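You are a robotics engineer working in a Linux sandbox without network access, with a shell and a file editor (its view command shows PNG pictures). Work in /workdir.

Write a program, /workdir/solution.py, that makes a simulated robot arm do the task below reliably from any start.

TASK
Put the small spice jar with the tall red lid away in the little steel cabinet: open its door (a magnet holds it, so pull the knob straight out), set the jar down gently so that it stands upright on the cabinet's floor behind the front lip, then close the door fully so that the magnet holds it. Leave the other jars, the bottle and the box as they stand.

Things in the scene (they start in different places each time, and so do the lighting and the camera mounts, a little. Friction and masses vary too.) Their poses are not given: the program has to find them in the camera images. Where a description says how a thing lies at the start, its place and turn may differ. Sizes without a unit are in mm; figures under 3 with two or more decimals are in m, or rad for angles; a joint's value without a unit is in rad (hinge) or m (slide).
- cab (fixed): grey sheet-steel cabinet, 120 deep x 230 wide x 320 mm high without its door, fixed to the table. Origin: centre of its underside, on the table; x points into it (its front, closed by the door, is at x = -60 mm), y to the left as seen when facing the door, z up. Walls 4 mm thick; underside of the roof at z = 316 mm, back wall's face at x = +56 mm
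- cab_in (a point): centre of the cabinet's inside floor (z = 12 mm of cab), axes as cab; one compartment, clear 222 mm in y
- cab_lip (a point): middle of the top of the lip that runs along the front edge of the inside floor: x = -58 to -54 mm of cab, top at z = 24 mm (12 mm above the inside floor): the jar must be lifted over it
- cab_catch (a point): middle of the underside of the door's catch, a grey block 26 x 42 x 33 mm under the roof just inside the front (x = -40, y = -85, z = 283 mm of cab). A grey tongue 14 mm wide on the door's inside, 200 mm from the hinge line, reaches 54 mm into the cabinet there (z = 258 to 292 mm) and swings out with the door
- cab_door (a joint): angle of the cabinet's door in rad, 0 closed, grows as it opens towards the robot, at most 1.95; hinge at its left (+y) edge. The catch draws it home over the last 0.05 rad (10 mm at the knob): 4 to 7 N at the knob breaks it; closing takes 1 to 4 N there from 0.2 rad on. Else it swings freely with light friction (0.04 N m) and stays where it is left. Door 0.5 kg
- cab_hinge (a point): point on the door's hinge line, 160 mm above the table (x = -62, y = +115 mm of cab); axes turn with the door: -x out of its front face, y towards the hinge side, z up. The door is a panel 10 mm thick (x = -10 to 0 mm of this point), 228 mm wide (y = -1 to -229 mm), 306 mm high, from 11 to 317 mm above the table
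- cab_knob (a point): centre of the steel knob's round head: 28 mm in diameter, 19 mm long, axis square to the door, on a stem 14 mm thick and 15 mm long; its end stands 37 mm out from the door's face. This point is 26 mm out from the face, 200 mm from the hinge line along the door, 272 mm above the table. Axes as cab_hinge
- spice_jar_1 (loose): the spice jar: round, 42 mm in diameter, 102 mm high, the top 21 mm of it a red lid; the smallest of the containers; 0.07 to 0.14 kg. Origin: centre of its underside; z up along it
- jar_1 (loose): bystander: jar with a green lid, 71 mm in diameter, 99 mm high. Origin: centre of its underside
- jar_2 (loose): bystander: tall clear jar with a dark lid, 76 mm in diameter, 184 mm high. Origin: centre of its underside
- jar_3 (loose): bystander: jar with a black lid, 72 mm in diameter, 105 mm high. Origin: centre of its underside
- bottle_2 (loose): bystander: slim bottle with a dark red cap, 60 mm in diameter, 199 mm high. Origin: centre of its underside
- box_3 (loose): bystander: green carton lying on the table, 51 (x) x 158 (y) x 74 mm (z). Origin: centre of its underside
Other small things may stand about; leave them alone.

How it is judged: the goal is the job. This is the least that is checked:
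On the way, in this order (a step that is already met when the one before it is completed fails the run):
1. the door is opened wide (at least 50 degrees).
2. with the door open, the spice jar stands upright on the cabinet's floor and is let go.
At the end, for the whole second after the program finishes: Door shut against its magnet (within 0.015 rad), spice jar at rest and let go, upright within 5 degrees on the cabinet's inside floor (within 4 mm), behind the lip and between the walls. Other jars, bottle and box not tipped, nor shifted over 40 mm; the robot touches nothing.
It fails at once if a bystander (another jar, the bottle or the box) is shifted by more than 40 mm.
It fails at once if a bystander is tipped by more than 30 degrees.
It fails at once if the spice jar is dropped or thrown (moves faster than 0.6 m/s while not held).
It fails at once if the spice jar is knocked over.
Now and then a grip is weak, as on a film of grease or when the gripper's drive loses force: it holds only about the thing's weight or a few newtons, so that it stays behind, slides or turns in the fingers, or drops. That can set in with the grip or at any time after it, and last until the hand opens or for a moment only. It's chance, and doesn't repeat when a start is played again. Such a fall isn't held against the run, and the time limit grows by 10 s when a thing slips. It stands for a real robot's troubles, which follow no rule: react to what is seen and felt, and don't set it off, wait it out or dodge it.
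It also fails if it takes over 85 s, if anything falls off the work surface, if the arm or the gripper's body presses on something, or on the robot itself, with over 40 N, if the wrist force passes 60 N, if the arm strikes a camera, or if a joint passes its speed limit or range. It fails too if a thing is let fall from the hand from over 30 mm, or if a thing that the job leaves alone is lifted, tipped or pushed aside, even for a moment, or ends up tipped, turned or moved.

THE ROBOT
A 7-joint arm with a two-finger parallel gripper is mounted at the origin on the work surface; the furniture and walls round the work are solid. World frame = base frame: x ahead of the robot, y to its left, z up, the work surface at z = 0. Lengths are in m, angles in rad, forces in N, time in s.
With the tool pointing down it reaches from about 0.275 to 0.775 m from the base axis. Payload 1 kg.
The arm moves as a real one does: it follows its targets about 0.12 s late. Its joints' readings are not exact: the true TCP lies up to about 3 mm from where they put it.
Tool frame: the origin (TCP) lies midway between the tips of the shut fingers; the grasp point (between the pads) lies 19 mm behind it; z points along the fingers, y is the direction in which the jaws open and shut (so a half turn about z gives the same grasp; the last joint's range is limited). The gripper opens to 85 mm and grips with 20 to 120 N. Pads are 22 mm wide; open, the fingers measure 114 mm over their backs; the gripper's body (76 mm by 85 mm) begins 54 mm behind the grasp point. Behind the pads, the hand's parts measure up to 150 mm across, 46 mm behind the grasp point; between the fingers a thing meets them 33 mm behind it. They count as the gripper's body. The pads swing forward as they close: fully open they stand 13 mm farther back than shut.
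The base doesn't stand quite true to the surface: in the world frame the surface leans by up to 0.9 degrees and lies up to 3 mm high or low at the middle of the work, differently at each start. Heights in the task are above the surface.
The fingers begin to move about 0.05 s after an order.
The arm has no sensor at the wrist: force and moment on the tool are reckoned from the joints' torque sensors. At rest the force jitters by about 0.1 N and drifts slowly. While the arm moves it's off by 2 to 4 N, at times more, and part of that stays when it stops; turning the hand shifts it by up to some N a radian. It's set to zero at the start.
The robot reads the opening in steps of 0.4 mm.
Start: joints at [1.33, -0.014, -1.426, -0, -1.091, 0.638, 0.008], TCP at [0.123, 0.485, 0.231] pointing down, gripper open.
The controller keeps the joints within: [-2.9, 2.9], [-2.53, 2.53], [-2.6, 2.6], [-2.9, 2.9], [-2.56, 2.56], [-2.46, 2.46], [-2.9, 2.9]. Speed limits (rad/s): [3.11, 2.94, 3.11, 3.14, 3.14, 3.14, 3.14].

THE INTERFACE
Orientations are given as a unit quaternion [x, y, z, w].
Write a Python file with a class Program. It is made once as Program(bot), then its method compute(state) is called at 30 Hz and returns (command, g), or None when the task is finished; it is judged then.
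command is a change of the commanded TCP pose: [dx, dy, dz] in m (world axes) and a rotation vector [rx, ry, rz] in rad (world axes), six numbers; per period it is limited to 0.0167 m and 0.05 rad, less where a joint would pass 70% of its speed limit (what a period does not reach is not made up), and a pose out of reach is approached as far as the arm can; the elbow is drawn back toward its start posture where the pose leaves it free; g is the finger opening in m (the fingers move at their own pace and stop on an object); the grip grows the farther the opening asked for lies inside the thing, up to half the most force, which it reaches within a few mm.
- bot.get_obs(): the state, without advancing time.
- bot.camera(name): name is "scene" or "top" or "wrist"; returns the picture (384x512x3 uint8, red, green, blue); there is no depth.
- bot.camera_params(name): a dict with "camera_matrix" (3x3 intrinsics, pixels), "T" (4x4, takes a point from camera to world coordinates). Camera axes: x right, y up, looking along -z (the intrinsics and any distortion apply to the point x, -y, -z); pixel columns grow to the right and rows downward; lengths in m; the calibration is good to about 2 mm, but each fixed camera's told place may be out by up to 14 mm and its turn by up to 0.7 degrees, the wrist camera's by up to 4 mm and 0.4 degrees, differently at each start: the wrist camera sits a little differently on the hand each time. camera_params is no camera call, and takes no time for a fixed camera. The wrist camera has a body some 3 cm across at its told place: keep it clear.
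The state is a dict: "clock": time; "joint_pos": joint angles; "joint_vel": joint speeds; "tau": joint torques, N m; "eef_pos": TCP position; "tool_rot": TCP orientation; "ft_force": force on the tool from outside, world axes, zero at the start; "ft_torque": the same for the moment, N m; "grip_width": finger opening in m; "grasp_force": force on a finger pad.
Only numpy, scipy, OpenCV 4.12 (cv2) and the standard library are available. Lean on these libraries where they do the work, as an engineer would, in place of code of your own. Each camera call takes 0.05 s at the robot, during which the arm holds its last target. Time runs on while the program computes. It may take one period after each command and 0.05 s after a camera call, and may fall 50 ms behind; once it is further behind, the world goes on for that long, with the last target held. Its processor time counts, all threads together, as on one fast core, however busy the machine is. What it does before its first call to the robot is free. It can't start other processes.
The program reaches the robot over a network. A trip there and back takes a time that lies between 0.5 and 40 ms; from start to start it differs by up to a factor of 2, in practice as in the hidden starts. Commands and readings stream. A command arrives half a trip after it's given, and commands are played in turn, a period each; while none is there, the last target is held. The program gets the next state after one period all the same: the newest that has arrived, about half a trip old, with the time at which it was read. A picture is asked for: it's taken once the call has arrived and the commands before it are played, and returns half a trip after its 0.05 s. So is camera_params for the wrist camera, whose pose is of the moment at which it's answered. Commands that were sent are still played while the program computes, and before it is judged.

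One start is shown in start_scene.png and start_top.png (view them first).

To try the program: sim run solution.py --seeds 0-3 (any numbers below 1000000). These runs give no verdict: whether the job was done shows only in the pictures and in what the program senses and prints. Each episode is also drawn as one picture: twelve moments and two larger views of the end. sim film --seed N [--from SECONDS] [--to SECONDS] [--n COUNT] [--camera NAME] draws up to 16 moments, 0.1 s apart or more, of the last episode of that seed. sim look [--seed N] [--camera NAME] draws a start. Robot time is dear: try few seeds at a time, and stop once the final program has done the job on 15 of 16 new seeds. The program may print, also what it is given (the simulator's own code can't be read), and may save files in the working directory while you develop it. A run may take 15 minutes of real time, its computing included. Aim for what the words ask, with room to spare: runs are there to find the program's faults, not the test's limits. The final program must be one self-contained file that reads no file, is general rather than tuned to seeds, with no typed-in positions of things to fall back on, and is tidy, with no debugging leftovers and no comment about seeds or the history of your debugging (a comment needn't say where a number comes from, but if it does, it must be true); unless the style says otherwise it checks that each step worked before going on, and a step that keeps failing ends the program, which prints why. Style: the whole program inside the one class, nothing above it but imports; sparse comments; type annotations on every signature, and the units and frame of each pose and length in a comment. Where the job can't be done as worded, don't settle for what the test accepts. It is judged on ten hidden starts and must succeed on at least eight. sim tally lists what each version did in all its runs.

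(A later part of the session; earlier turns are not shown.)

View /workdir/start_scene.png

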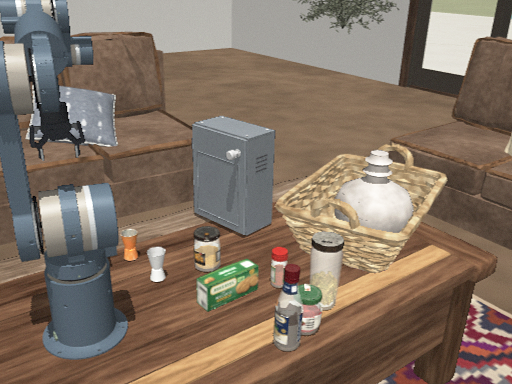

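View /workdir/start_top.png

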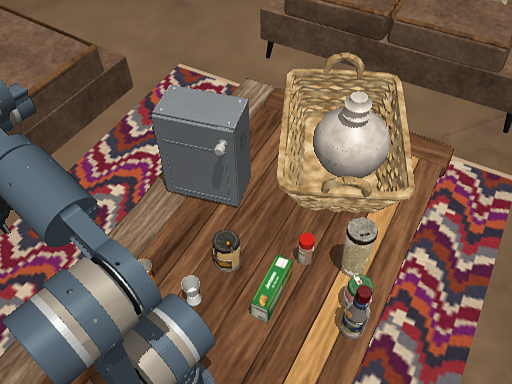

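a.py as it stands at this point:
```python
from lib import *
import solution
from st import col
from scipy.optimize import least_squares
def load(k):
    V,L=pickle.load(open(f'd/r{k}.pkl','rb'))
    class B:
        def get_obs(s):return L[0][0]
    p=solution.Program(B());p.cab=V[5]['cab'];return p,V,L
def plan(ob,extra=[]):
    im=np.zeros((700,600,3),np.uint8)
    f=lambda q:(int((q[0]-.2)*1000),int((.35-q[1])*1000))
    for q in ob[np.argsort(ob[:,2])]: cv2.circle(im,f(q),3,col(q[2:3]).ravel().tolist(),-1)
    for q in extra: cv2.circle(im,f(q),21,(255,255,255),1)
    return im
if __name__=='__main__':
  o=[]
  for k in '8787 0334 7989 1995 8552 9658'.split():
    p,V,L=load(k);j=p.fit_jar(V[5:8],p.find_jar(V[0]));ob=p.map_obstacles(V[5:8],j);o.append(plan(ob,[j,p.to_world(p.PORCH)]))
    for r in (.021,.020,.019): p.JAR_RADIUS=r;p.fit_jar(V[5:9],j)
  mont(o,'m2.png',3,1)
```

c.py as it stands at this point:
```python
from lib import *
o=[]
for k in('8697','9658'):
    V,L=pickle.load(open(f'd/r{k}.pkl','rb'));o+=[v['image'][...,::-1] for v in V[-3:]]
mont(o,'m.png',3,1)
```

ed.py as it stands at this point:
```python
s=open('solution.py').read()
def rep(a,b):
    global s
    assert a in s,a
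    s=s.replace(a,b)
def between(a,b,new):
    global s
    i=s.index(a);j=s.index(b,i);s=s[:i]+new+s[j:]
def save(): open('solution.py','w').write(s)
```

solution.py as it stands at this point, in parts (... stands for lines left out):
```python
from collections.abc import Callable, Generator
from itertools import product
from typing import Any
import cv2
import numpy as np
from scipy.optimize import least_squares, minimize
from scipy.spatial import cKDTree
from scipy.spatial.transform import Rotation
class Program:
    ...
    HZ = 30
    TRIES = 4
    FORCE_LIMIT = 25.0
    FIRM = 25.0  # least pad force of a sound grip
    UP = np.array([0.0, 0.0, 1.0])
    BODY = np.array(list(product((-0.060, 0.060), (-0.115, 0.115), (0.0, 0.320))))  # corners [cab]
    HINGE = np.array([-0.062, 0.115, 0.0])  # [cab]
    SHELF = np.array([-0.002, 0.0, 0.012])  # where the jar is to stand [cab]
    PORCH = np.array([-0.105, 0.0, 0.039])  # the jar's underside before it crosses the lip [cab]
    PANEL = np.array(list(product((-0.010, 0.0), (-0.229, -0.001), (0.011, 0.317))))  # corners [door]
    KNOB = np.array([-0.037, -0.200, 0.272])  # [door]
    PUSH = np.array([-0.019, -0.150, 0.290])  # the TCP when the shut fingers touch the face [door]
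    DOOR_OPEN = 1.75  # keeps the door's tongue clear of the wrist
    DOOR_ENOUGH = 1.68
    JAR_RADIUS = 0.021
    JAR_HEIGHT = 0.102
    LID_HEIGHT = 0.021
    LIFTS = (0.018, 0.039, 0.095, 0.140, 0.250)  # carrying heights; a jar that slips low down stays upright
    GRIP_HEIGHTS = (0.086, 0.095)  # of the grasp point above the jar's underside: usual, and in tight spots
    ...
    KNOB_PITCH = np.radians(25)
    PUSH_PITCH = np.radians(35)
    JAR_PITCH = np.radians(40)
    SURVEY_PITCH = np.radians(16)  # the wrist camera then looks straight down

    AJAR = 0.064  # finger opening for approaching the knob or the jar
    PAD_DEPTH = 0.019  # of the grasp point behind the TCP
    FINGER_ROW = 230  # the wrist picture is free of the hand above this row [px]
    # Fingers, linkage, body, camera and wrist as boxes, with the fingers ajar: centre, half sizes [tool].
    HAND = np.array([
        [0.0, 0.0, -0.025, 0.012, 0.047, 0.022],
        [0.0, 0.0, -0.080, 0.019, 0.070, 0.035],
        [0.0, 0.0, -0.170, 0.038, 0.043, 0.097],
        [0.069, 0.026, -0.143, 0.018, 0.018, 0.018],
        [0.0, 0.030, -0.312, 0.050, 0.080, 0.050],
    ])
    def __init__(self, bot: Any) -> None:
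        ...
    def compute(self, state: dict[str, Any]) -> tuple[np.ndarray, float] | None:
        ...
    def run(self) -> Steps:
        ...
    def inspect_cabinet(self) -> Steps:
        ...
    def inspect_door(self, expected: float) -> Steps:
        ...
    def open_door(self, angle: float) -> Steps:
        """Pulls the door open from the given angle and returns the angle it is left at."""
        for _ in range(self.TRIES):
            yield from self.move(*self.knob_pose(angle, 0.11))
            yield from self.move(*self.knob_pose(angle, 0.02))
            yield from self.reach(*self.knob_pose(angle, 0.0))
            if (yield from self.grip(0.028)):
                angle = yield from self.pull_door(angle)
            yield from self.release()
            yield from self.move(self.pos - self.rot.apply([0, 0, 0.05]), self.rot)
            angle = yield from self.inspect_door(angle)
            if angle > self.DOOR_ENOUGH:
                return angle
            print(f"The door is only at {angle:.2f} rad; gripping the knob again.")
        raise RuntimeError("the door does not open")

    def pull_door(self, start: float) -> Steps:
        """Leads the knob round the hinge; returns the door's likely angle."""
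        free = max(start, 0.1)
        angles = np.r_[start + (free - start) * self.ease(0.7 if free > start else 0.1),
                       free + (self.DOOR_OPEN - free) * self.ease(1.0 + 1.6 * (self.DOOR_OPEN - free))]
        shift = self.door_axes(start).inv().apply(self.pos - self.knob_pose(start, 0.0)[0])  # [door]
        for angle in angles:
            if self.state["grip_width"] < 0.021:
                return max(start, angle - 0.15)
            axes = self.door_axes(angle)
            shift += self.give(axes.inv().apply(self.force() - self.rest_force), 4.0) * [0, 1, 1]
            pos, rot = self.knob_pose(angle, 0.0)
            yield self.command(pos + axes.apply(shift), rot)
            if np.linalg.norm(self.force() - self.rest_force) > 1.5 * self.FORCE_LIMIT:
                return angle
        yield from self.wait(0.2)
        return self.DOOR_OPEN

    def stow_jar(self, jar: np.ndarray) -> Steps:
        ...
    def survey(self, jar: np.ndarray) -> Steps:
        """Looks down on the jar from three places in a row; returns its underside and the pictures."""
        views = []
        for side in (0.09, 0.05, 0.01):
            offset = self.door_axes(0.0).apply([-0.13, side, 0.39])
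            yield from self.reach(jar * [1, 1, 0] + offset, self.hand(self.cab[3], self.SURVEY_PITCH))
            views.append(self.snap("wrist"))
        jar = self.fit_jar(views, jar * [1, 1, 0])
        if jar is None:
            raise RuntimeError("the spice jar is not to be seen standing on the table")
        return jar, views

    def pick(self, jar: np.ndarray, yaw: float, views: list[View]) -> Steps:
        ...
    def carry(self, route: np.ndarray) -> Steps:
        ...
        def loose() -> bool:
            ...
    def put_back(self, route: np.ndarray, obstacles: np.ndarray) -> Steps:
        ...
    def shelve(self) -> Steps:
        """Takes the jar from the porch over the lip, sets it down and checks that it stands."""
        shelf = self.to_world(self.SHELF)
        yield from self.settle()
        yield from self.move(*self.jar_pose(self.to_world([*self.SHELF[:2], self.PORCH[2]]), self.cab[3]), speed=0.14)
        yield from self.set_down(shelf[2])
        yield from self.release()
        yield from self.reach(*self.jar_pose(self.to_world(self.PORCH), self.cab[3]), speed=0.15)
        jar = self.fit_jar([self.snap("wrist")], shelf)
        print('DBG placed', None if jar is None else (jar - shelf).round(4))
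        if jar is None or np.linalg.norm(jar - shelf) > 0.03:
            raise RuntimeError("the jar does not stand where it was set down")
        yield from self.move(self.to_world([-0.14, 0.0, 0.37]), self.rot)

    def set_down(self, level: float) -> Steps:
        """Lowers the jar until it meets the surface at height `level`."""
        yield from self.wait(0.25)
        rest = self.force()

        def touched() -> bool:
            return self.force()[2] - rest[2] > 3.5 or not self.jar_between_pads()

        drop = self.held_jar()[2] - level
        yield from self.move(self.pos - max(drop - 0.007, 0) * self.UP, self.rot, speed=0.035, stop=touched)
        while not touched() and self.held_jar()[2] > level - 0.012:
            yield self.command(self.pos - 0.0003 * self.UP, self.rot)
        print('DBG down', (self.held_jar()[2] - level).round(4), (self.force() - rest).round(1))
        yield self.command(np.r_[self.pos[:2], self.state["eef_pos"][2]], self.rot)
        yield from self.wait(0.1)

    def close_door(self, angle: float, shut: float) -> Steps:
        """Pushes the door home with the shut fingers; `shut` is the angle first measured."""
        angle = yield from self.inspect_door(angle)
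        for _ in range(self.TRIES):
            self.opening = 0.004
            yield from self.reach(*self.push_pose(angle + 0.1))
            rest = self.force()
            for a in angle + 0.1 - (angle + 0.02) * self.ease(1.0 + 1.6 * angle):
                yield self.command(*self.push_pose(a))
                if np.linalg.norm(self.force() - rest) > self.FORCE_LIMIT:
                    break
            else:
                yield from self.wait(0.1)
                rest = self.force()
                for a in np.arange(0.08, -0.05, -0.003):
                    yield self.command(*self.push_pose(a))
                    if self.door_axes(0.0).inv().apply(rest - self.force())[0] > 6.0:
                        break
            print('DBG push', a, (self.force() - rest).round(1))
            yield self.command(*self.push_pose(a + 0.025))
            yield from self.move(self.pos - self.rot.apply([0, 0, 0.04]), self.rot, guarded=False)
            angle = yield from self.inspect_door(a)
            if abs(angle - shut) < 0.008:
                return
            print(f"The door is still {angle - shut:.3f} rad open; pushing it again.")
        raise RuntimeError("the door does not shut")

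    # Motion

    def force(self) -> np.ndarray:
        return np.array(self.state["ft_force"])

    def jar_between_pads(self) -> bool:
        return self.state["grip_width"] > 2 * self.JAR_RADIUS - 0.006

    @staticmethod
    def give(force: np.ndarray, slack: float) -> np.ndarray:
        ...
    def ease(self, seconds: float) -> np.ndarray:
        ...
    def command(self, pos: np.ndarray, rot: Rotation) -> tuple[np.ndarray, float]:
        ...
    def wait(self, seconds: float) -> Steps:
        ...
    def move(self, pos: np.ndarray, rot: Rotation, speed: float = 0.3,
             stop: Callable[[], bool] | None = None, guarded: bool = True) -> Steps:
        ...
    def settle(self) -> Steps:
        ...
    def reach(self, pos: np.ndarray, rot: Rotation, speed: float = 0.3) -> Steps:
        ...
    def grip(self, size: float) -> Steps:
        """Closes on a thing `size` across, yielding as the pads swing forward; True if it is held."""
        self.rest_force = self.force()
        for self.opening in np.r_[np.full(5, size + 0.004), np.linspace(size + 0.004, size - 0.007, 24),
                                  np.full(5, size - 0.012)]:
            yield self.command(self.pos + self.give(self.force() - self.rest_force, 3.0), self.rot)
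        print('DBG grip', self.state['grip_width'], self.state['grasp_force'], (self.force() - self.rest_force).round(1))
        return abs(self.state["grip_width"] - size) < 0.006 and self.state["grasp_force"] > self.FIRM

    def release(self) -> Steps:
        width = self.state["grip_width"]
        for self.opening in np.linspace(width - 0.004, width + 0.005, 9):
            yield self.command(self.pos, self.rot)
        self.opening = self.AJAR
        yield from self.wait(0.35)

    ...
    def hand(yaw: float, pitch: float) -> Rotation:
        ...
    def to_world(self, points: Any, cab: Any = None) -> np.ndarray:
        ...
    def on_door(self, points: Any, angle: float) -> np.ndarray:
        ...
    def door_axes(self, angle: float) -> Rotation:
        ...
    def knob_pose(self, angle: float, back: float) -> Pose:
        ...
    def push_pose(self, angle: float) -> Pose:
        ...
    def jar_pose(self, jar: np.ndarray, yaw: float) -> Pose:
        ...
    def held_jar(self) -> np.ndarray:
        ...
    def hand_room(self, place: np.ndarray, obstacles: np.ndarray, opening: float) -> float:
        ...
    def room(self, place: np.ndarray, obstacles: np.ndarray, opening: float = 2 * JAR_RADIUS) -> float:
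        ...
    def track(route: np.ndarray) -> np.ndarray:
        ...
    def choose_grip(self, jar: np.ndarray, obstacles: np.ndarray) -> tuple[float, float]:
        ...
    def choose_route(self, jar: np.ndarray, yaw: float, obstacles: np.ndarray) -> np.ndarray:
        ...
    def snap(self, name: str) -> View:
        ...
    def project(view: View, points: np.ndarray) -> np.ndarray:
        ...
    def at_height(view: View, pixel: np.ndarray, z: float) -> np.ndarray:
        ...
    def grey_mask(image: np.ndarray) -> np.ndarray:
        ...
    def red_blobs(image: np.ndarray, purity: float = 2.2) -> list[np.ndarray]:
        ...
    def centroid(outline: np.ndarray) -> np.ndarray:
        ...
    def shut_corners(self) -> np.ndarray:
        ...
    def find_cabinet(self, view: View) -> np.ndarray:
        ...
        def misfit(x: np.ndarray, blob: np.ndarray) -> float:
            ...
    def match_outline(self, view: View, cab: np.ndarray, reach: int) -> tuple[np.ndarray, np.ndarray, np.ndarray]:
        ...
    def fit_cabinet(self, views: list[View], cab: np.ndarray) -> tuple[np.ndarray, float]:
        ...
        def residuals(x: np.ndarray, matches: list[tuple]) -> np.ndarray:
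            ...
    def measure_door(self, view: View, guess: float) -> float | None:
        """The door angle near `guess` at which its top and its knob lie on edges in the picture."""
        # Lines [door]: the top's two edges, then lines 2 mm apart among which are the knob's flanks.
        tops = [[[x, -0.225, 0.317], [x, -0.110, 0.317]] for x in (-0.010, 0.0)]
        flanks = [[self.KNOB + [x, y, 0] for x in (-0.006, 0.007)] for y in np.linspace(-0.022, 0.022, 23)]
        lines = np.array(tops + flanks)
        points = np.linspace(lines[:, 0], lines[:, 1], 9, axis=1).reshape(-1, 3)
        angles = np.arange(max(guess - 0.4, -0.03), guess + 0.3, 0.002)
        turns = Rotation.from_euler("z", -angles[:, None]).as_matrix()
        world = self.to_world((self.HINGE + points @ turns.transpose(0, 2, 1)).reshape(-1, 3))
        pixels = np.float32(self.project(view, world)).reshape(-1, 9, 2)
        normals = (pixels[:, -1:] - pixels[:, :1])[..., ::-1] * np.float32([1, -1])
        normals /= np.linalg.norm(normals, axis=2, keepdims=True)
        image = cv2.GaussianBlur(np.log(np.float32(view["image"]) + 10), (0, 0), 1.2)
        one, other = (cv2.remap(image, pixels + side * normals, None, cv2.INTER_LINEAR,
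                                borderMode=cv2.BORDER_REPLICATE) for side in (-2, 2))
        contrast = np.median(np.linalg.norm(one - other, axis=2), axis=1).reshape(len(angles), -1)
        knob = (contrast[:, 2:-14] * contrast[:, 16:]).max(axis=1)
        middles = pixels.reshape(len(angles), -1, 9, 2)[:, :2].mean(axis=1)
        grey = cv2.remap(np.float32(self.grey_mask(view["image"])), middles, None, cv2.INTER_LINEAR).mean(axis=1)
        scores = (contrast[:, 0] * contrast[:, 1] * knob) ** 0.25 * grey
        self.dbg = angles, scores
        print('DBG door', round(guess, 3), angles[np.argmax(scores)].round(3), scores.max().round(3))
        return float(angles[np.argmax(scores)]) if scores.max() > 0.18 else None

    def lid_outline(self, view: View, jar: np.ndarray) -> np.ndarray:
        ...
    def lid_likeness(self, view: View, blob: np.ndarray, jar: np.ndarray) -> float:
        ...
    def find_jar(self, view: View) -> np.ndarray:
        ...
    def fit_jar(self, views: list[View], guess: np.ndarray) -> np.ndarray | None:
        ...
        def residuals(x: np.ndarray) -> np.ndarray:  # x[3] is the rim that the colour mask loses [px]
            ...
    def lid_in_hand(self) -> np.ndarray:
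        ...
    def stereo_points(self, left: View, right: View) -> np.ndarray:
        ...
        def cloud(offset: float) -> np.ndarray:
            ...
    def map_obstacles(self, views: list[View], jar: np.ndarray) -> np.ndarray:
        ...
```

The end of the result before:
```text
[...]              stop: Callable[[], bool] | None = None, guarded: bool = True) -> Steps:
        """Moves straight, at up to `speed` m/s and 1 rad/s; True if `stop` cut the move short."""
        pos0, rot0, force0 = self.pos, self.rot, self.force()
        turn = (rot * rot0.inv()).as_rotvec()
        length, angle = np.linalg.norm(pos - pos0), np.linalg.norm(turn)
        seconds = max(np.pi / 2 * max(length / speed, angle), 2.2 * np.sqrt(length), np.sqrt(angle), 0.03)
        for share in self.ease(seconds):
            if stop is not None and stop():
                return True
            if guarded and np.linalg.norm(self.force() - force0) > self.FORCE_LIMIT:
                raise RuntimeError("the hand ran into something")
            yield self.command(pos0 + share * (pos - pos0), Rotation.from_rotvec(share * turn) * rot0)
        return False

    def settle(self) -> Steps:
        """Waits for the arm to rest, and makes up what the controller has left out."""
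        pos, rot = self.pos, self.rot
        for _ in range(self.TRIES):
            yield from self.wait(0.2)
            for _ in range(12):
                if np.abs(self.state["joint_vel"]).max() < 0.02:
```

```bash
cd /workdir; cat > c.py <<'E'
from a import *
o=[]
for k,i,g in(('8914',3,0),('8846',4,1.75),('8552',4,1.75),('8787',4,1.75)):
    p,V,L=load(k);a0=p.measure_door(V[i],g);a,s=p.dbg
    print([(round(float(a[k]),3),round(float(s[k]),2)) for k in range(1,len(a)-1) if s[k]>=s[max(k-4,0):k+5].max() and s[k]>.12])
    o.append(V[i]['image'][60:260,20:320,::-1])
mont(o,'m.png',2,3)
E
python3 c.py
```

View /workdir/m.png

```text
DBG door 0 0.0 0.37
[(-0.014, 0.3), (0.0, 0.37), (0.048, 0.15), (0.074, 0.23), (0.112, 0.18), (0.14, 0.14), (0.152, 0.15), (0.17, 0.14), (0.184, 0.14), (0.206, 0.13), (0.224, 0.12)]
DBG door 1.75 1.762 0.327
[(1.762, 0.33), (1.78, 0.32), (1.996, 0.14), (2.018, 0.13)]
DBG door 1.75 1.762 0.474
[(1.722, 0.12), (1.762, 0.47), (1.8, 0.16)]
DBG door 1.75 1.762 0.337
[(1.762, 0.34), (1.802, 0.15), (1.982, 0.15), (2.004, 0.16), (2.022, 0.16)]
```

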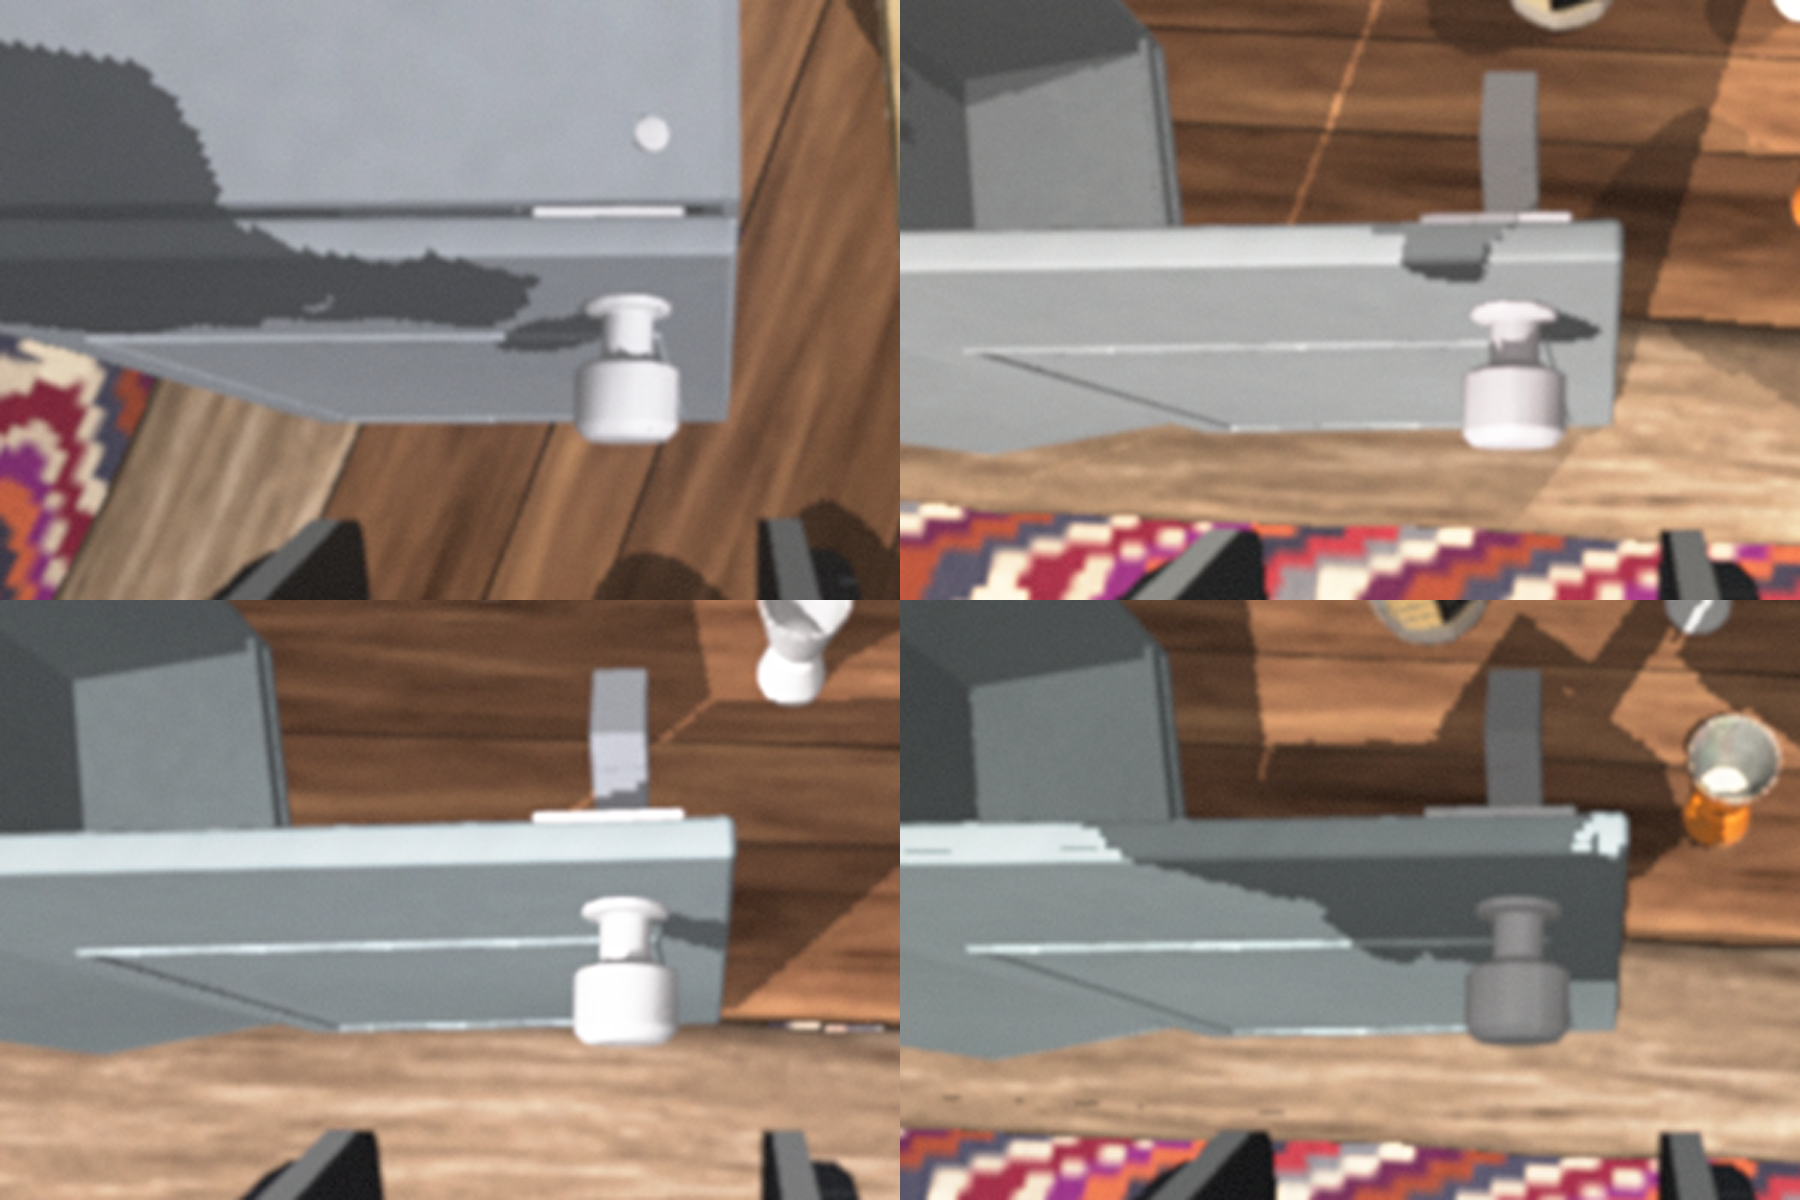

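```bash
cd /workdir; python3 - <<'E'
from ed import *
rep("""        # Lines [door]: the top's two edges, then lines 2 mm apart among which are the knob's flanks.
""","""        # Lines [door]: the top's two edges, the knob's end, then a row among which are the knob's flanks.
""")
rep("""        lines = np.array(tops + flanks)""","""        end = [self.KNOB + [-0.009, y, -0.012] for y in (-0.008, 0.008)]
        lines = np.array([*tops, end, *flanks])""")
rep("knob = (contrast[:, 2:-14] * contrast[:, 16:]).max(axis=1)","sides = (contrast[:, 3:-14] * contrast[:, 17:]).max(axis=1)  # 14 lines apart: the knob's width")
rep("scores = (contrast[:, 0] * contrast[:, 1] * knob) ** 0.25 * grey","""scores = (contrast[:, :3].prod(axis=1) * sides) ** 0.2 * grey
        scores *= 1 + 0.4 * np.exp(-((angles - guess) / 0.04) ** 2)""")
rep("reshape(len(angles), -1)\n        sides","reshape(len(angles), -1) + 0.03\n        sides")
save()
E
cat > c.py <<'E'
from a import *
import io,contextlib
for k in '8914 8846 8552 8787 0334 7989 1995 3574 9711 1094 8697 9658'.split():
    p,V,L=load(k);out=[]
    with contextlib.redirect_stdout(io.StringIO()):
      for i,g in((3,0),(4,1.75),(-1,0),(3,.3),(4,1.6)):
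        a0=p.measure_door(V[i],g) or 0;a,s=p.dbg;out.append('%6.3f %.2f %.2f %.2f|'%(a0,s.max(),s[abs(a-a0)>.009].max(),s[abs(a-a0)>.03].max()))
      p.measure_door(V[4],1.2);out.append('%.2f'%p.dbg[1].max());p.measure_door(V[3],.5);out.append('%.2f'%p.dbg[1].max())
    print(k,*out)
E
python3 c.py
```

```text
8914  0.000 0.69 0.49 0.21|  1.754 1.02 0.83 0.23|  0.002 0.69 0.52 0.21|  0.000 0.49 0.36 0.19|  1.754 0.73 0.59 0.19| 0.06 0.17
8846 -0.004 1.32 0.99 0.24|  1.762 0.55 0.45 0.19|  0.000 1.31 0.99 0.44| -0.004 0.94 0.71 0.21|  1.762 0.40 0.35 0.17| 0.07 0.20
8552  0.006 1.27 1.00 0.46|  1.762 0.69 0.56 0.22|  0.008 1.29 1.04 0.39|  0.006 0.91 0.73 0.36|  1.762 0.51 0.40 0.19| 0.07 0.16
8787  0.000 1.53 1.12 0.44|  1.762 0.56 0.48 0.20|  0.000 1.56 1.10 0.41|  0.000 1.09 0.83 0.36|  1.762 0.41 0.35 0.18| 0.08 0.16
0334 -0.002 1.77 1.29 0.28|  1.760 1.23 1.16 0.33| -0.002 1.80 1.33 0.27| -0.002 1.26 0.94 0.25|  1.760 0.89 0.88 0.30| 0.09 0.25
7989  0.002 1.80 1.20 0.60|  1.752 1.53 1.20 0.38|  0.002 1.73 1.30 0.52|  0.002 1.28 0.87 0.48|  1.752 1.09 0.87 0.33| 0.05 0.36
1995  0.010 1.19 0.88 0.46|  1.754 1.20 0.88 0.26|  0.012 1.19 0.88 0.45|  0.010 0.87 0.67 0.35|  1.754 0.86 0.65 0.24| 0.10 0.22
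3574  0.002 1.24 0.98 0.42|  1.762 0.98 0.85 0.26|  0.004 1.27 1.02 0.39|  0.002 0.89 0.71 0.34|  1.762 0.72 0.66 0.25| 0.05 0.18
9711  0.006 1.65 1.40 0.55|  1.752 1.39 1.29 0.35|  0.006 1.63 1.36 0.47|  0.006 1.19 1.01 0.43|  1.752 0.99 0.93 0.29| 0.11 0.21
1094  0.000 2.08 1.53 0.54|  1.748 1.88 1.38 0.33|  0.002 2.12 1.62 0.52|  0.000 1.49 1.12 0.44|  1.748 1.35 1.00 0.30| 0.08 0.19
8697 -0.002 1.69 1.30 0.24|  1.674 0.84 0.79 0.27|  0.000 1.64 1.35 0.44| -0.002 1.21 0.94 0.20|  1.674 0.85 0.76 0.25| 0.07 0.18
9658 -0.002 1.39 0.99 0.26|  0.000 0.07 0.07 0.07|  0.000 0.00 0.00 0.00| -0.002 1.00 0.74 0.23|  0.000 0.11 0.11 0.11| 0.12 0.22
```

```bash
cd /workdir; cp solution.py dbg_version.py; python3 - <<'E'
from ed import *
import ed
ed.s=''.join(l for l in ed.s.splitlines(True) if 'DBG' not in l and 'self.dbg' not in l)
rep("scores.max() > 0.18","scores.max() > 0.25")
between("    HZ = 30","    # Fingers, linkage",'''    HZ = 30
    TRIES = 4
    FORCE_LIMIT = 25.0  # a change of the wrist force that counts as a collision
    FIRM = 25.0  # least pad force of a sound grip
    UP = np.array([0.0, 0.0, 1.0])

    BODY = np.array(list(product((-0.060, 0.060), (-0.115, 0.115), (0.0, 0.320))))  # corners, m [cab]
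    HINGE = np.array([-0.062, 0.115, 0.0])  # m [cab]
    SHELF = np.array([-0.002, 0.0, 0.012])  # where the jar is to stand, m [cab]
    PORCH = np.array([-0.105, 0.0, 0.039])  # the jar's underside before it crosses the lip, m [cab]
    PANEL = np.array(list(product((-0.010, 0.0), (-0.229, -0.001), (0.011, 0.317))))  # corners, m [door]
    KNOB = np.array([-0.037, -0.200, 0.272])  # where the knob is gripped, m [door]
    PUSH = np.array([-0.019, -0.150, 0.290])  # the TCP when the shut fingers touch the face, m [door]
    KNOB_WIDTH = 0.028  # m
    DOOR_OPEN = 1.75  # rad; keeps the door's tongue clear of the wrist
    DOOR_ENOUGH = 1.68  # rad

    JAR_RADIUS = 0.021  # m
    JAR_HEIGHT = 0.102  # m
    LID_HEIGHT = 0.021  # m
    LIFTS = (0.018, 0.039, 0.095, 0.140, 0.250)  # carrying heights, m above the table; the lower, the shorter a fall
    GRIP_HEIGHTS = (0.086, 0.095)  # grasp point, m above the jar's underside: usual, and in tight spots

    # Tilts of the tool, rad forward from pointing down.
    KNOB_PITCH = np.radians(25)
    PUSH_PITCH = np.radians(35)
    JAR_PITCH = np.radians(40)
    SURVEY_PITCH = np.radians(16)  # the wrist camera then looks straight down

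    AJAR = 0.064  # finger opening for approaching the knob or the jar, m
    PAD_DEPTH = 0.019  # grasp point, m behind the TCP
    FINGER_ROW = 230  # the wrist picture is free of the hand above this row [px]
''')
rep("centre, half sizes [tool].","centre, half sizes, m [tool].")
rep("self.grip(0.028)","self.grip(self.KNOB_WIDTH)")
rep("""["grip_width"] < 0.021:""","""["grip_width"] < self.KNOB_WIDTH - 0.007:""")
rep("""            offset = self.door_axes(0.0).apply([-0.13, side, 0.39])""","""            offset = self.door_axes(0.0).apply([-0.13, side, 0.39])  # TCP from the jar, along the cabinet's axes""")
between("    def close_door","    # Motion",'''    def close_door(self, angle: float, shut: float) -> Steps:
        """Pushes the door until it measures the angle `shut` that it had at the start."""
        angle = yield from self.inspect_door(angle)
        for _ in range(self.TRIES):
            angle = yield from self.push_door(angle)
            yield self.command(*self.push_pose(angle + 0.025))
            yield from self.move(self.pos - self.rot.apply([0, 0, 0.04]), self.rot, guarded=False)
            angle = yield from self.inspect_door(angle)
            if abs(angle - shut) < 0.008:
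                return
            print(f"The door is still {angle - shut:.3f} rad open; pushing it again.")
        raise RuntimeError("the door does not shut")

    def push_door(self, start: float) -> Steps:
        """Swings the door to with the shut fingers, slowly at the end; returns the angle at which it resists."""
        self.opening = 0.004
        first, last = start + 0.1, 0.08
        yield from self.reach(*self.push_pose(first))
        rest = self.force()
        for angle in first + (last - first) * self.ease(1.0 + 1.6 * start):
            yield self.command(*self.push_pose(angle))
            if np.linalg.norm(self.force() - rest) > self.FORCE_LIMIT:
                return angle
        yield from self.wait(0.1)
        rest = self.force()
        for angle in np.arange(last, -0.05, -0.003):
            yield self.command(*self.push_pose(angle))
            if self.door_axes(0.0).inv().apply(rest - self.force())[0] > 6.0:
                break
        return angle

''')
rep("""        for self.opening in np.r_[np.full(5, size + 0.004), np.linspace(size + 0.004, size - 0.007, 24),
                                  np.full(5, size - 0.012)]:
""","""        for margin in np.r_[np.full(5, 0.004), np.linspace(0.004, -0.007, 24), np.full(5, -0.012)]:
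            self.opening = size + margin
""")
rep("""        for self.opening in np.linspace(width - 0.004, width + 0.005, 9):
""","""        for margin in np.linspace(-0.004, 0.005, 9):
            self.opening = max(width + margin, 0.0)
""")
rep("""        yield self.command(np.r_[self.pos[:2], self.state["eef_pos"][2]], self.rot)
""","""        yield self.command(np.r_[self.pos[:2], self.state["eef_pos"][2]], self.rot)  # take back the target's lead
""")
rep("self.to_world([-0.14, 0.0, 0.37]), self.rot)","self.to_world([-0.14, 0.0, 0.37]), self.rot)  # TCP above the door's sweep")
save()
E
awk 'length>120' solution.py; sed -n '1,30p;290,480p' solution.py
```

```bash
cd /workdir; sim run solution.py --seeds 100-107
```

```text
        lines = np.float32(self.project(view, self.to_world(points, cab))[:, None] + offsets[:, None] * normals[:, None])
from collections.abc import Callable, Generator
from itertools import product
from typing import Any

import cv2
import numpy as np
from scipy.optimize import least_squares, minimize
from scipy.spatial import cKDTree
from scipy.spatial.transform import Rotation


class Program:
    """Opens the cabinet, stands the spice jar in it and shuts the door.

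    Lengths are in m, angles in rad, forces in N. Points and poses are in the world frame unless
    marked [cab], [door] (cab_hinge's axes, origin at table level), [tool] or [px].
    A hand pose is (TCP position, rotation); a cabinet pose is (x, y, z, yaw, lean x, lean y);
    a place is (x, y, z) of the held jar's underside and the hand's yaw.
    """

    Steps = Generator[tuple[np.ndarray, float], None, Any]
    Pose = tuple[np.ndarray, Rotation]
    View = dict[str, np.ndarray]

    HZ = 30
    TRIES = 4
    FORCE_LIMIT = 25.0  # a change of the wrist force that counts as a collision
    FIRM = 25.0  # least pad force of a sound grip
    UP = np.array([0.0, 0.0, 1.0])


    @staticmethod
    def give(force: np.ndarray, slack: float) -> np.ndarray:
        """One period's yielding to the part of a force that exceeds the slack."""
        return 2e-5 * (force - np.clip(force, -slack, slack))

    def ease(self, seconds: float) -> np.ndarray:
        n = int(np.ceil(seconds * self.HZ))
        return (1 - np.cos(np.pi * np.arange(1, n + 1) / n)) / 2

    def command(self, pos: np.ndarray, rot: Rotation) -> tuple[np.ndarray, float]:
        change = np.r_[pos - self.pos, (rot * self.rot.inv()).as_rotvec()]
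        self.pos, self.rot = np.array(pos), rot
        return change, self.opening

    def wait(self, seconds: float) -> Steps:
        for _ in range(round(seconds * self.HZ)):
            yield self.command(self.pos, self.rot)

    def move(self, pos: np.ndarray, rot: Rotation, speed: float = 0.3,
             stop: Callable[[], bool] | None = None, guarded: bool = True) -> Steps:
        """Moves straight, at up to `speed` m/s and 1 rad/s; True if `stop` cut the move short."""
        pos0, rot0, force0 = self.pos, self.rot, self.force()
        turn = (rot * rot0.inv()).as_rotvec()
        length, angle = np.linalg.norm(pos - pos0), np.linalg.norm(turn)
        seconds = max(np.pi / 2 * max(length / speed, angle), 2.2 * np.sqrt(length), np.sqrt(angle), 0.03)
        for share in self.ease(seconds):
            if stop is not None and stop():
                return True
            if guarded and np.linalg.norm(self.force() - force0) > self.FORCE_LIMIT:
                raise RuntimeError("the hand ran into something")
            yield self.command(pos0 + share * (pos - pos0), Rotation.from_rotvec(share * turn) * rot0)
        return False

    def settle(self) -> Steps:
        """Waits for the arm to rest, and makes up what the controller has left out."""
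        pos, rot = self.pos, self.rot
        for _ in range(self.TRIES):
            yield from self.wait(0.2)
            for _ in range(12):
                if np.abs(self.state["joint_vel"]).max() < 0.02:
                    break
                yield from self.wait(1 / self.HZ)
            actual_pos, actual_rot = np.array(self.state["eef_pos"]), Rotation.from_quat(self.state["tool_rot"])
            if np.linalg.norm(actual_pos - pos) < 0.0045 and (actual_rot * rot.inv()).magnitude() < 0.015:
                return
            self.pos, self.rot = actual_pos, actual_rot
            yield from self.move(pos, rot)
        raise RuntimeError("the arm does not reach its target")

    def reach(self, pos: np.ndarray, rot: Rotation, speed: float = 0.3) -> Steps:
        yield from self.move(pos, rot, speed)
        yield from self.settle()

    def grip(self, size: float) -> Steps:
        """Closes on a thing `size` across, yielding as the pads swing forward; True if it is held."""
        self.rest_force = self.force()
        for margin in np.r_[np.full(5, 0.004), np.linspace(0.004, -0.007, 24), np.full(5, -0.012)]:
            self.opening = size + margin
            yield self.command(self.pos + self.give(self.force() - self.rest_force, 3.0), self.rot)
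        return abs(self.state["grip_width"] - size) < 0.006 and self.state["grasp_force"] > self.FIRM

    def release(self) -> Steps:
        width = self.state["grip_width"]
        for margin in np.linspace(-0.004, 0.005, 9):
            self.opening = max(width + margin, 0.0)
            yield self.command(self.pos, self.rot)
        self.opening = self.AJAR
        yield from self.wait(0.35)

    # Geometry

    @staticmethod
    def hand(yaw: float, pitch: float) -> Rotation:
        """The tool facing along `yaw` with its jaws level and its camera ahead."""
        return Rotation.from_euler("ZYX", [yaw, -pitch, np.pi])

    def to_world(self, points: Any, cab: Any = None) -> np.ndarray:
        """[cab] to world."""
        cab = self.cab if cab is None else cab
        return (Rotation.from_rotvec([cab[4], cab[5], 0]) * Rotation.from_euler("z", cab[3])).apply(points) + cab[:3]

    def on_door(self, points: Any, angle: float) -> np.ndarray:
        """[door] to [cab]."""
        return self.HINGE + Rotation.from_euler("z", -angle).apply(points)

    def door_axes(self, angle: float) -> Rotation:
        return Rotation.from_euler("z", self.cab[3] - angle)

    def knob_pose(self, angle: float, back: float) -> Pose:
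        """The hand on the knob, drawn back along the fingers by `back`."""
        rot = self.hand(self.cab[3] - angle, self.KNOB_PITCH)
        return self.to_world(self.on_door(self.KNOB, angle)) + rot.apply([0, 0, self.PAD_DEPTH - back]), rot

    def push_pose(self, angle: float) -> Pose:
        return self.to_world(self.on_door(self.PUSH, angle)), self.hand(self.cab[3] - angle, self.PUSH_PITCH)

    def jar_pose(self, jar: np.ndarray, yaw: float) -> Pose:
        """The hand holding the upright jar whose underside is at `jar`."""
        rot = self.hand(yaw, self.JAR_PITCH)
        return jar + self.grip_height * self.UP + rot.apply([0, 0, self.PAD_DEPTH]), rot

    def held_jar(self) -> np.ndarray:
        """The underside of the jar in the hand."""
        return self.pos - self.rot.apply([0, 0, self.PAD_DEPTH]) - self.grip_height * self.UP

    # Planning

    def hand_room(self, place: np.ndarray, obstacles: np.ndarray, opening: float) -> float:
        """The least distance, up to 0.05, from the obstacles to the hand round the jar at `place`."""
        halves = self.HAND[:, 3:].copy()
        halves[:2, 1] += (opening - self.AJAR) * np.array([0.5, 0.25])
        pos, rot = self.jar_pose(place[:3], place[3])
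        near = obstacles[np.linalg.norm(obstacles[:, :2] - pos[:2], axis=1) < 0.14 + 0.6 * obstacles[:, 2]]
        beyond = np.abs(rot.inv().apply(near - pos)[:, None] - self.HAND[:, :3]) - halves
        gaps = np.linalg.norm(np.maximum(beyond, 0), axis=2) + np.minimum(beyond.max(axis=2), 0)
        return float(gaps.min(initial=0.05))

    def room(self, place: np.ndarray, obstacles: np.ndarray, opening: float = 2 * JAR_RADIUS) -> float:
        """The same for hand and jar together."""
        beside = obstacles[obstacles[:, 2] > place[2] - 0.02, :2]
        gap = np.linalg.norm(beside - place[:2], axis=1).min(initial=1.0) - self.JAR_RADIUS
        return min(float(gap), self.hand_room(place, obstacles, opening))

    @staticmethod
    def track(route: np.ndarray) -> np.ndarray:
        """Places along a route, about 25 mm or 0.2 rad apart."""
        legs = [np.linspace(a, b, 2 + int(np.linalg.norm((b - a) / [0.025, 0.025, 0.025, 0.2])))[1:]
                for a, b in zip(route, route[1:])]
        return np.vstack([route[:1], *legs])

    def choose_grip(self, jar: np.ndarray, obstacles: np.ndarray) -> tuple[float, float]:
        """A yaw and a grip height that leave room round the hand and do not cramp the elbow."""
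        options = []
        for yaw, height in product(np.arctan2(jar[1], jar[0]) + np.radians(np.arange(-80, 81, 8)), self.GRIP_HEIGHTS):
            place = np.r_[jar + (height - self.grip_height) * self.UP, yaw]
            pos, rot = self.jar_pose(place[:3], yaw)
            wrist = pos + rot.apply([0, 0, self.HAND[-1, 2]])
            cramp = max(0.30 - np.hypot(*wrist[:2]), 0)
            room = self.hand_room(place, obstacles, self.AJAR)
            merit = min(room, 0.025) - 0.006 * abs(yaw - self.cab[3]) - 0.2 * cramp - 0.5 * height
            options.append((merit, room, yaw, height))
        _, room, yaw, height = max(options)
        if room < 0.0:
            raise RuntimeError("there is no room for the hand beside the jar")
        return yaw, height

    def choose_route(self, jar: np.ndarray, yaw: float, obstacles: np.ndarray) -> np.ndarray:
        """The places of the lowest clear way to the porch; the first is just above the jar's own."""
        start, end = np.r_[jar, yaw], np.r_[self.to_world(self.PORCH * [1, 1, 0]), self.cab[3]]
        up = np.r_[self.UP, 0]
        across = np.array([start[1] - end[1], end[0] - start[0], 0, 0])
        across /= max(np.linalg.norm(across), 0.05)
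        start_room = self.room(start, obstacles)
        bends = [(0.5, 0.0)] + [(share, bend) for bend in (0.015, -0.015, 0.035, -0.035, 0.06) for share in (0.5, 0.15)]
        for lift, (share, bend) in product(self.LIFTS, bends):
            corner = start + share * (end - start) + bend * across
            way = np.array([start, corner, end] if bend else [start, end]) + lift * up
            if all(self.room(p, obstacles) > min(0.014, start_room - 0.003 + 0.2 * np.linalg.norm(p[:2] - jar[:2]))
                   for p in self.track(way)):
                route = np.vstack([start + self.LIFTS[0] * up, way, end + self.PORCH[2] * up])
                return route[np.r_[True, np.diff(route, axis=0).any(axis=1)]]
        raise RuntimeError("there is no clear way from the jar to the cabinet")

    # Vision

    def snap(self, name: str) -> View:
        """A picture with its intrinsics, camera axes (x right, y down, z ahead) and eye point."""
        image = self.bot.camera(name)
        params = self.bot.camera_params(name)
        pose = np.asarray(params["T"]) @ np.diag([1.0, -1.0, -1.0, 1.0])
        return {"image": image, "K": np.asarray(params["camera_matrix"]), "R": pose[:3, :3], "eye": pose[:3, 3]}

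    @staticmethod
    def project(view: View, points: np.ndarray) -> np.ndarray:
        """World to [px]."""
        rays = (points - view["eye"]) @ view["R"] @ view["K"].T
        return rays[..., :2] / rays[..., 2:]

    @staticmethod
    def at_height(view: View, pixel: np.ndarray, z: float) -> np.ndarray:
        ray = view["R"] @ np.linalg.solve(view["K"], [*pixel, 1])
        return view["eye"] + ray * (z - view["eye"][2]) / ray[2]

    @staticmethod
    def grey_mask(image: np.ndarray) -> np.ndarray:
        return np.uint8(cv2.cvtColor(cv2.GaussianBlur(image, (3, 3), 0), cv2.COLOR_RGB2HSV)[..., 1] < 42)

    @staticmethod
    def red_blobs(image: np.ndarray, purity: float = 2.2) -> list[np.ndarray]:
        """Convex outlines [px] of patches of the lid's hue whose red is `purity` times their green."""
```

```text
seed 100: ran (49.73 s, 0.18 s of it while the program computed)
  peaks (forces smoothed over 0.04 s; joint_speed as a share of its limit): {'wrist_N': 20.33, 'joint_speed': 0.58}
  printed:
    Done: the jar stands in the cabinet and the door is shut.
seed 101: ran (47.34 s, 0.19 s of it while the program computed)
  peaks (forces smoothed over 0.04 s; joint_speed as a share of its limit): {'wrist_N': 21.53, 'joint_speed': 0.67}
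  printed:
    Done: the jar stands in the cabinet and the door is shut.
seed 102: ran (48.21 s, 0.23 s of it while the program computed)
  peaks (forces smoothed over 0.04 s; joint_speed as a share of its limit): {'wrist_N': 17.11, 'joint_speed': 0.58}
  printed:
    Done: the jar stands in the cabinet and the door is shut.
seed 103: ran (46.27 s, 0.13 s of it while the program computed)
  peaks (forces smoothed over 0.04 s; joint_speed as a share of its limit): {'wrist_N': 17.72, 'joint_speed': 0.62}
  printed:
    Done: the jar stands in the cabinet and the door is shut.
seed 104: ran (7.84 s)
  peaks (forces smoothed over 0.04 s; joint_speed as a share of its limit): {'wrist_N': 1.09, 'joint_speed': 0.41}
  printed:
    Stopped: the arm does not reach its target.
seed 105: ran (47.17 s, 0.18 s of it while the program computed)
  peaks (forces smoothed over 0.04 s; joint_speed as a share of its limit): {'wrist_N': 21.23, 'joint_speed': 0.64}
  printed:
    Done: the jar stands in the cabinet and the door is shut.
seed 106: ran (74.0 s, 0.78 s of it while the program computed)
  peaks (forces smoothed over 0.04 s; joint_speed as a share of its limit): {'wrist_N': 21.59, 'joint_speed': 0.61}
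  printed:
    The jar is not firmly in the hand; putting it down to grip it again.
    The jar is not firmly in the hand; putting it down to grip it again.
    Done: the jar stands in the cabinet and the door is shut.
seed 107: ran (47.19 s, 0.14 s of it while the program computed)
  peaks (forces smoothed over 0.04 s; joint_speed as a share of its limit): {'wrist_N': 20.11, 'joint_speed': 0.61}
  printed:
    Done: the jar stands in the cabinet and the door is shut.
seed 100 drawn, picture: /workdir/pics/film_39_100.png
seed 101 drawn, picture: /workdir/pics/film_39_101.png
seed 102 drawn, picture: /workdir/pics/film_39_102.png
seed 103 drawn, picture: /workdir/pics/film_39_103.png
seed 104 drawn, picture: /workdir/pics/film_39_104.png
seed 105 drawn, picture: /workdir/pics/film_39_105.png
seed 106 drawn, picture: /workdir/pics/film_39_106.png
seed 107 drawn, picture: /workdir/pics/film_39_107.png
8 run
```

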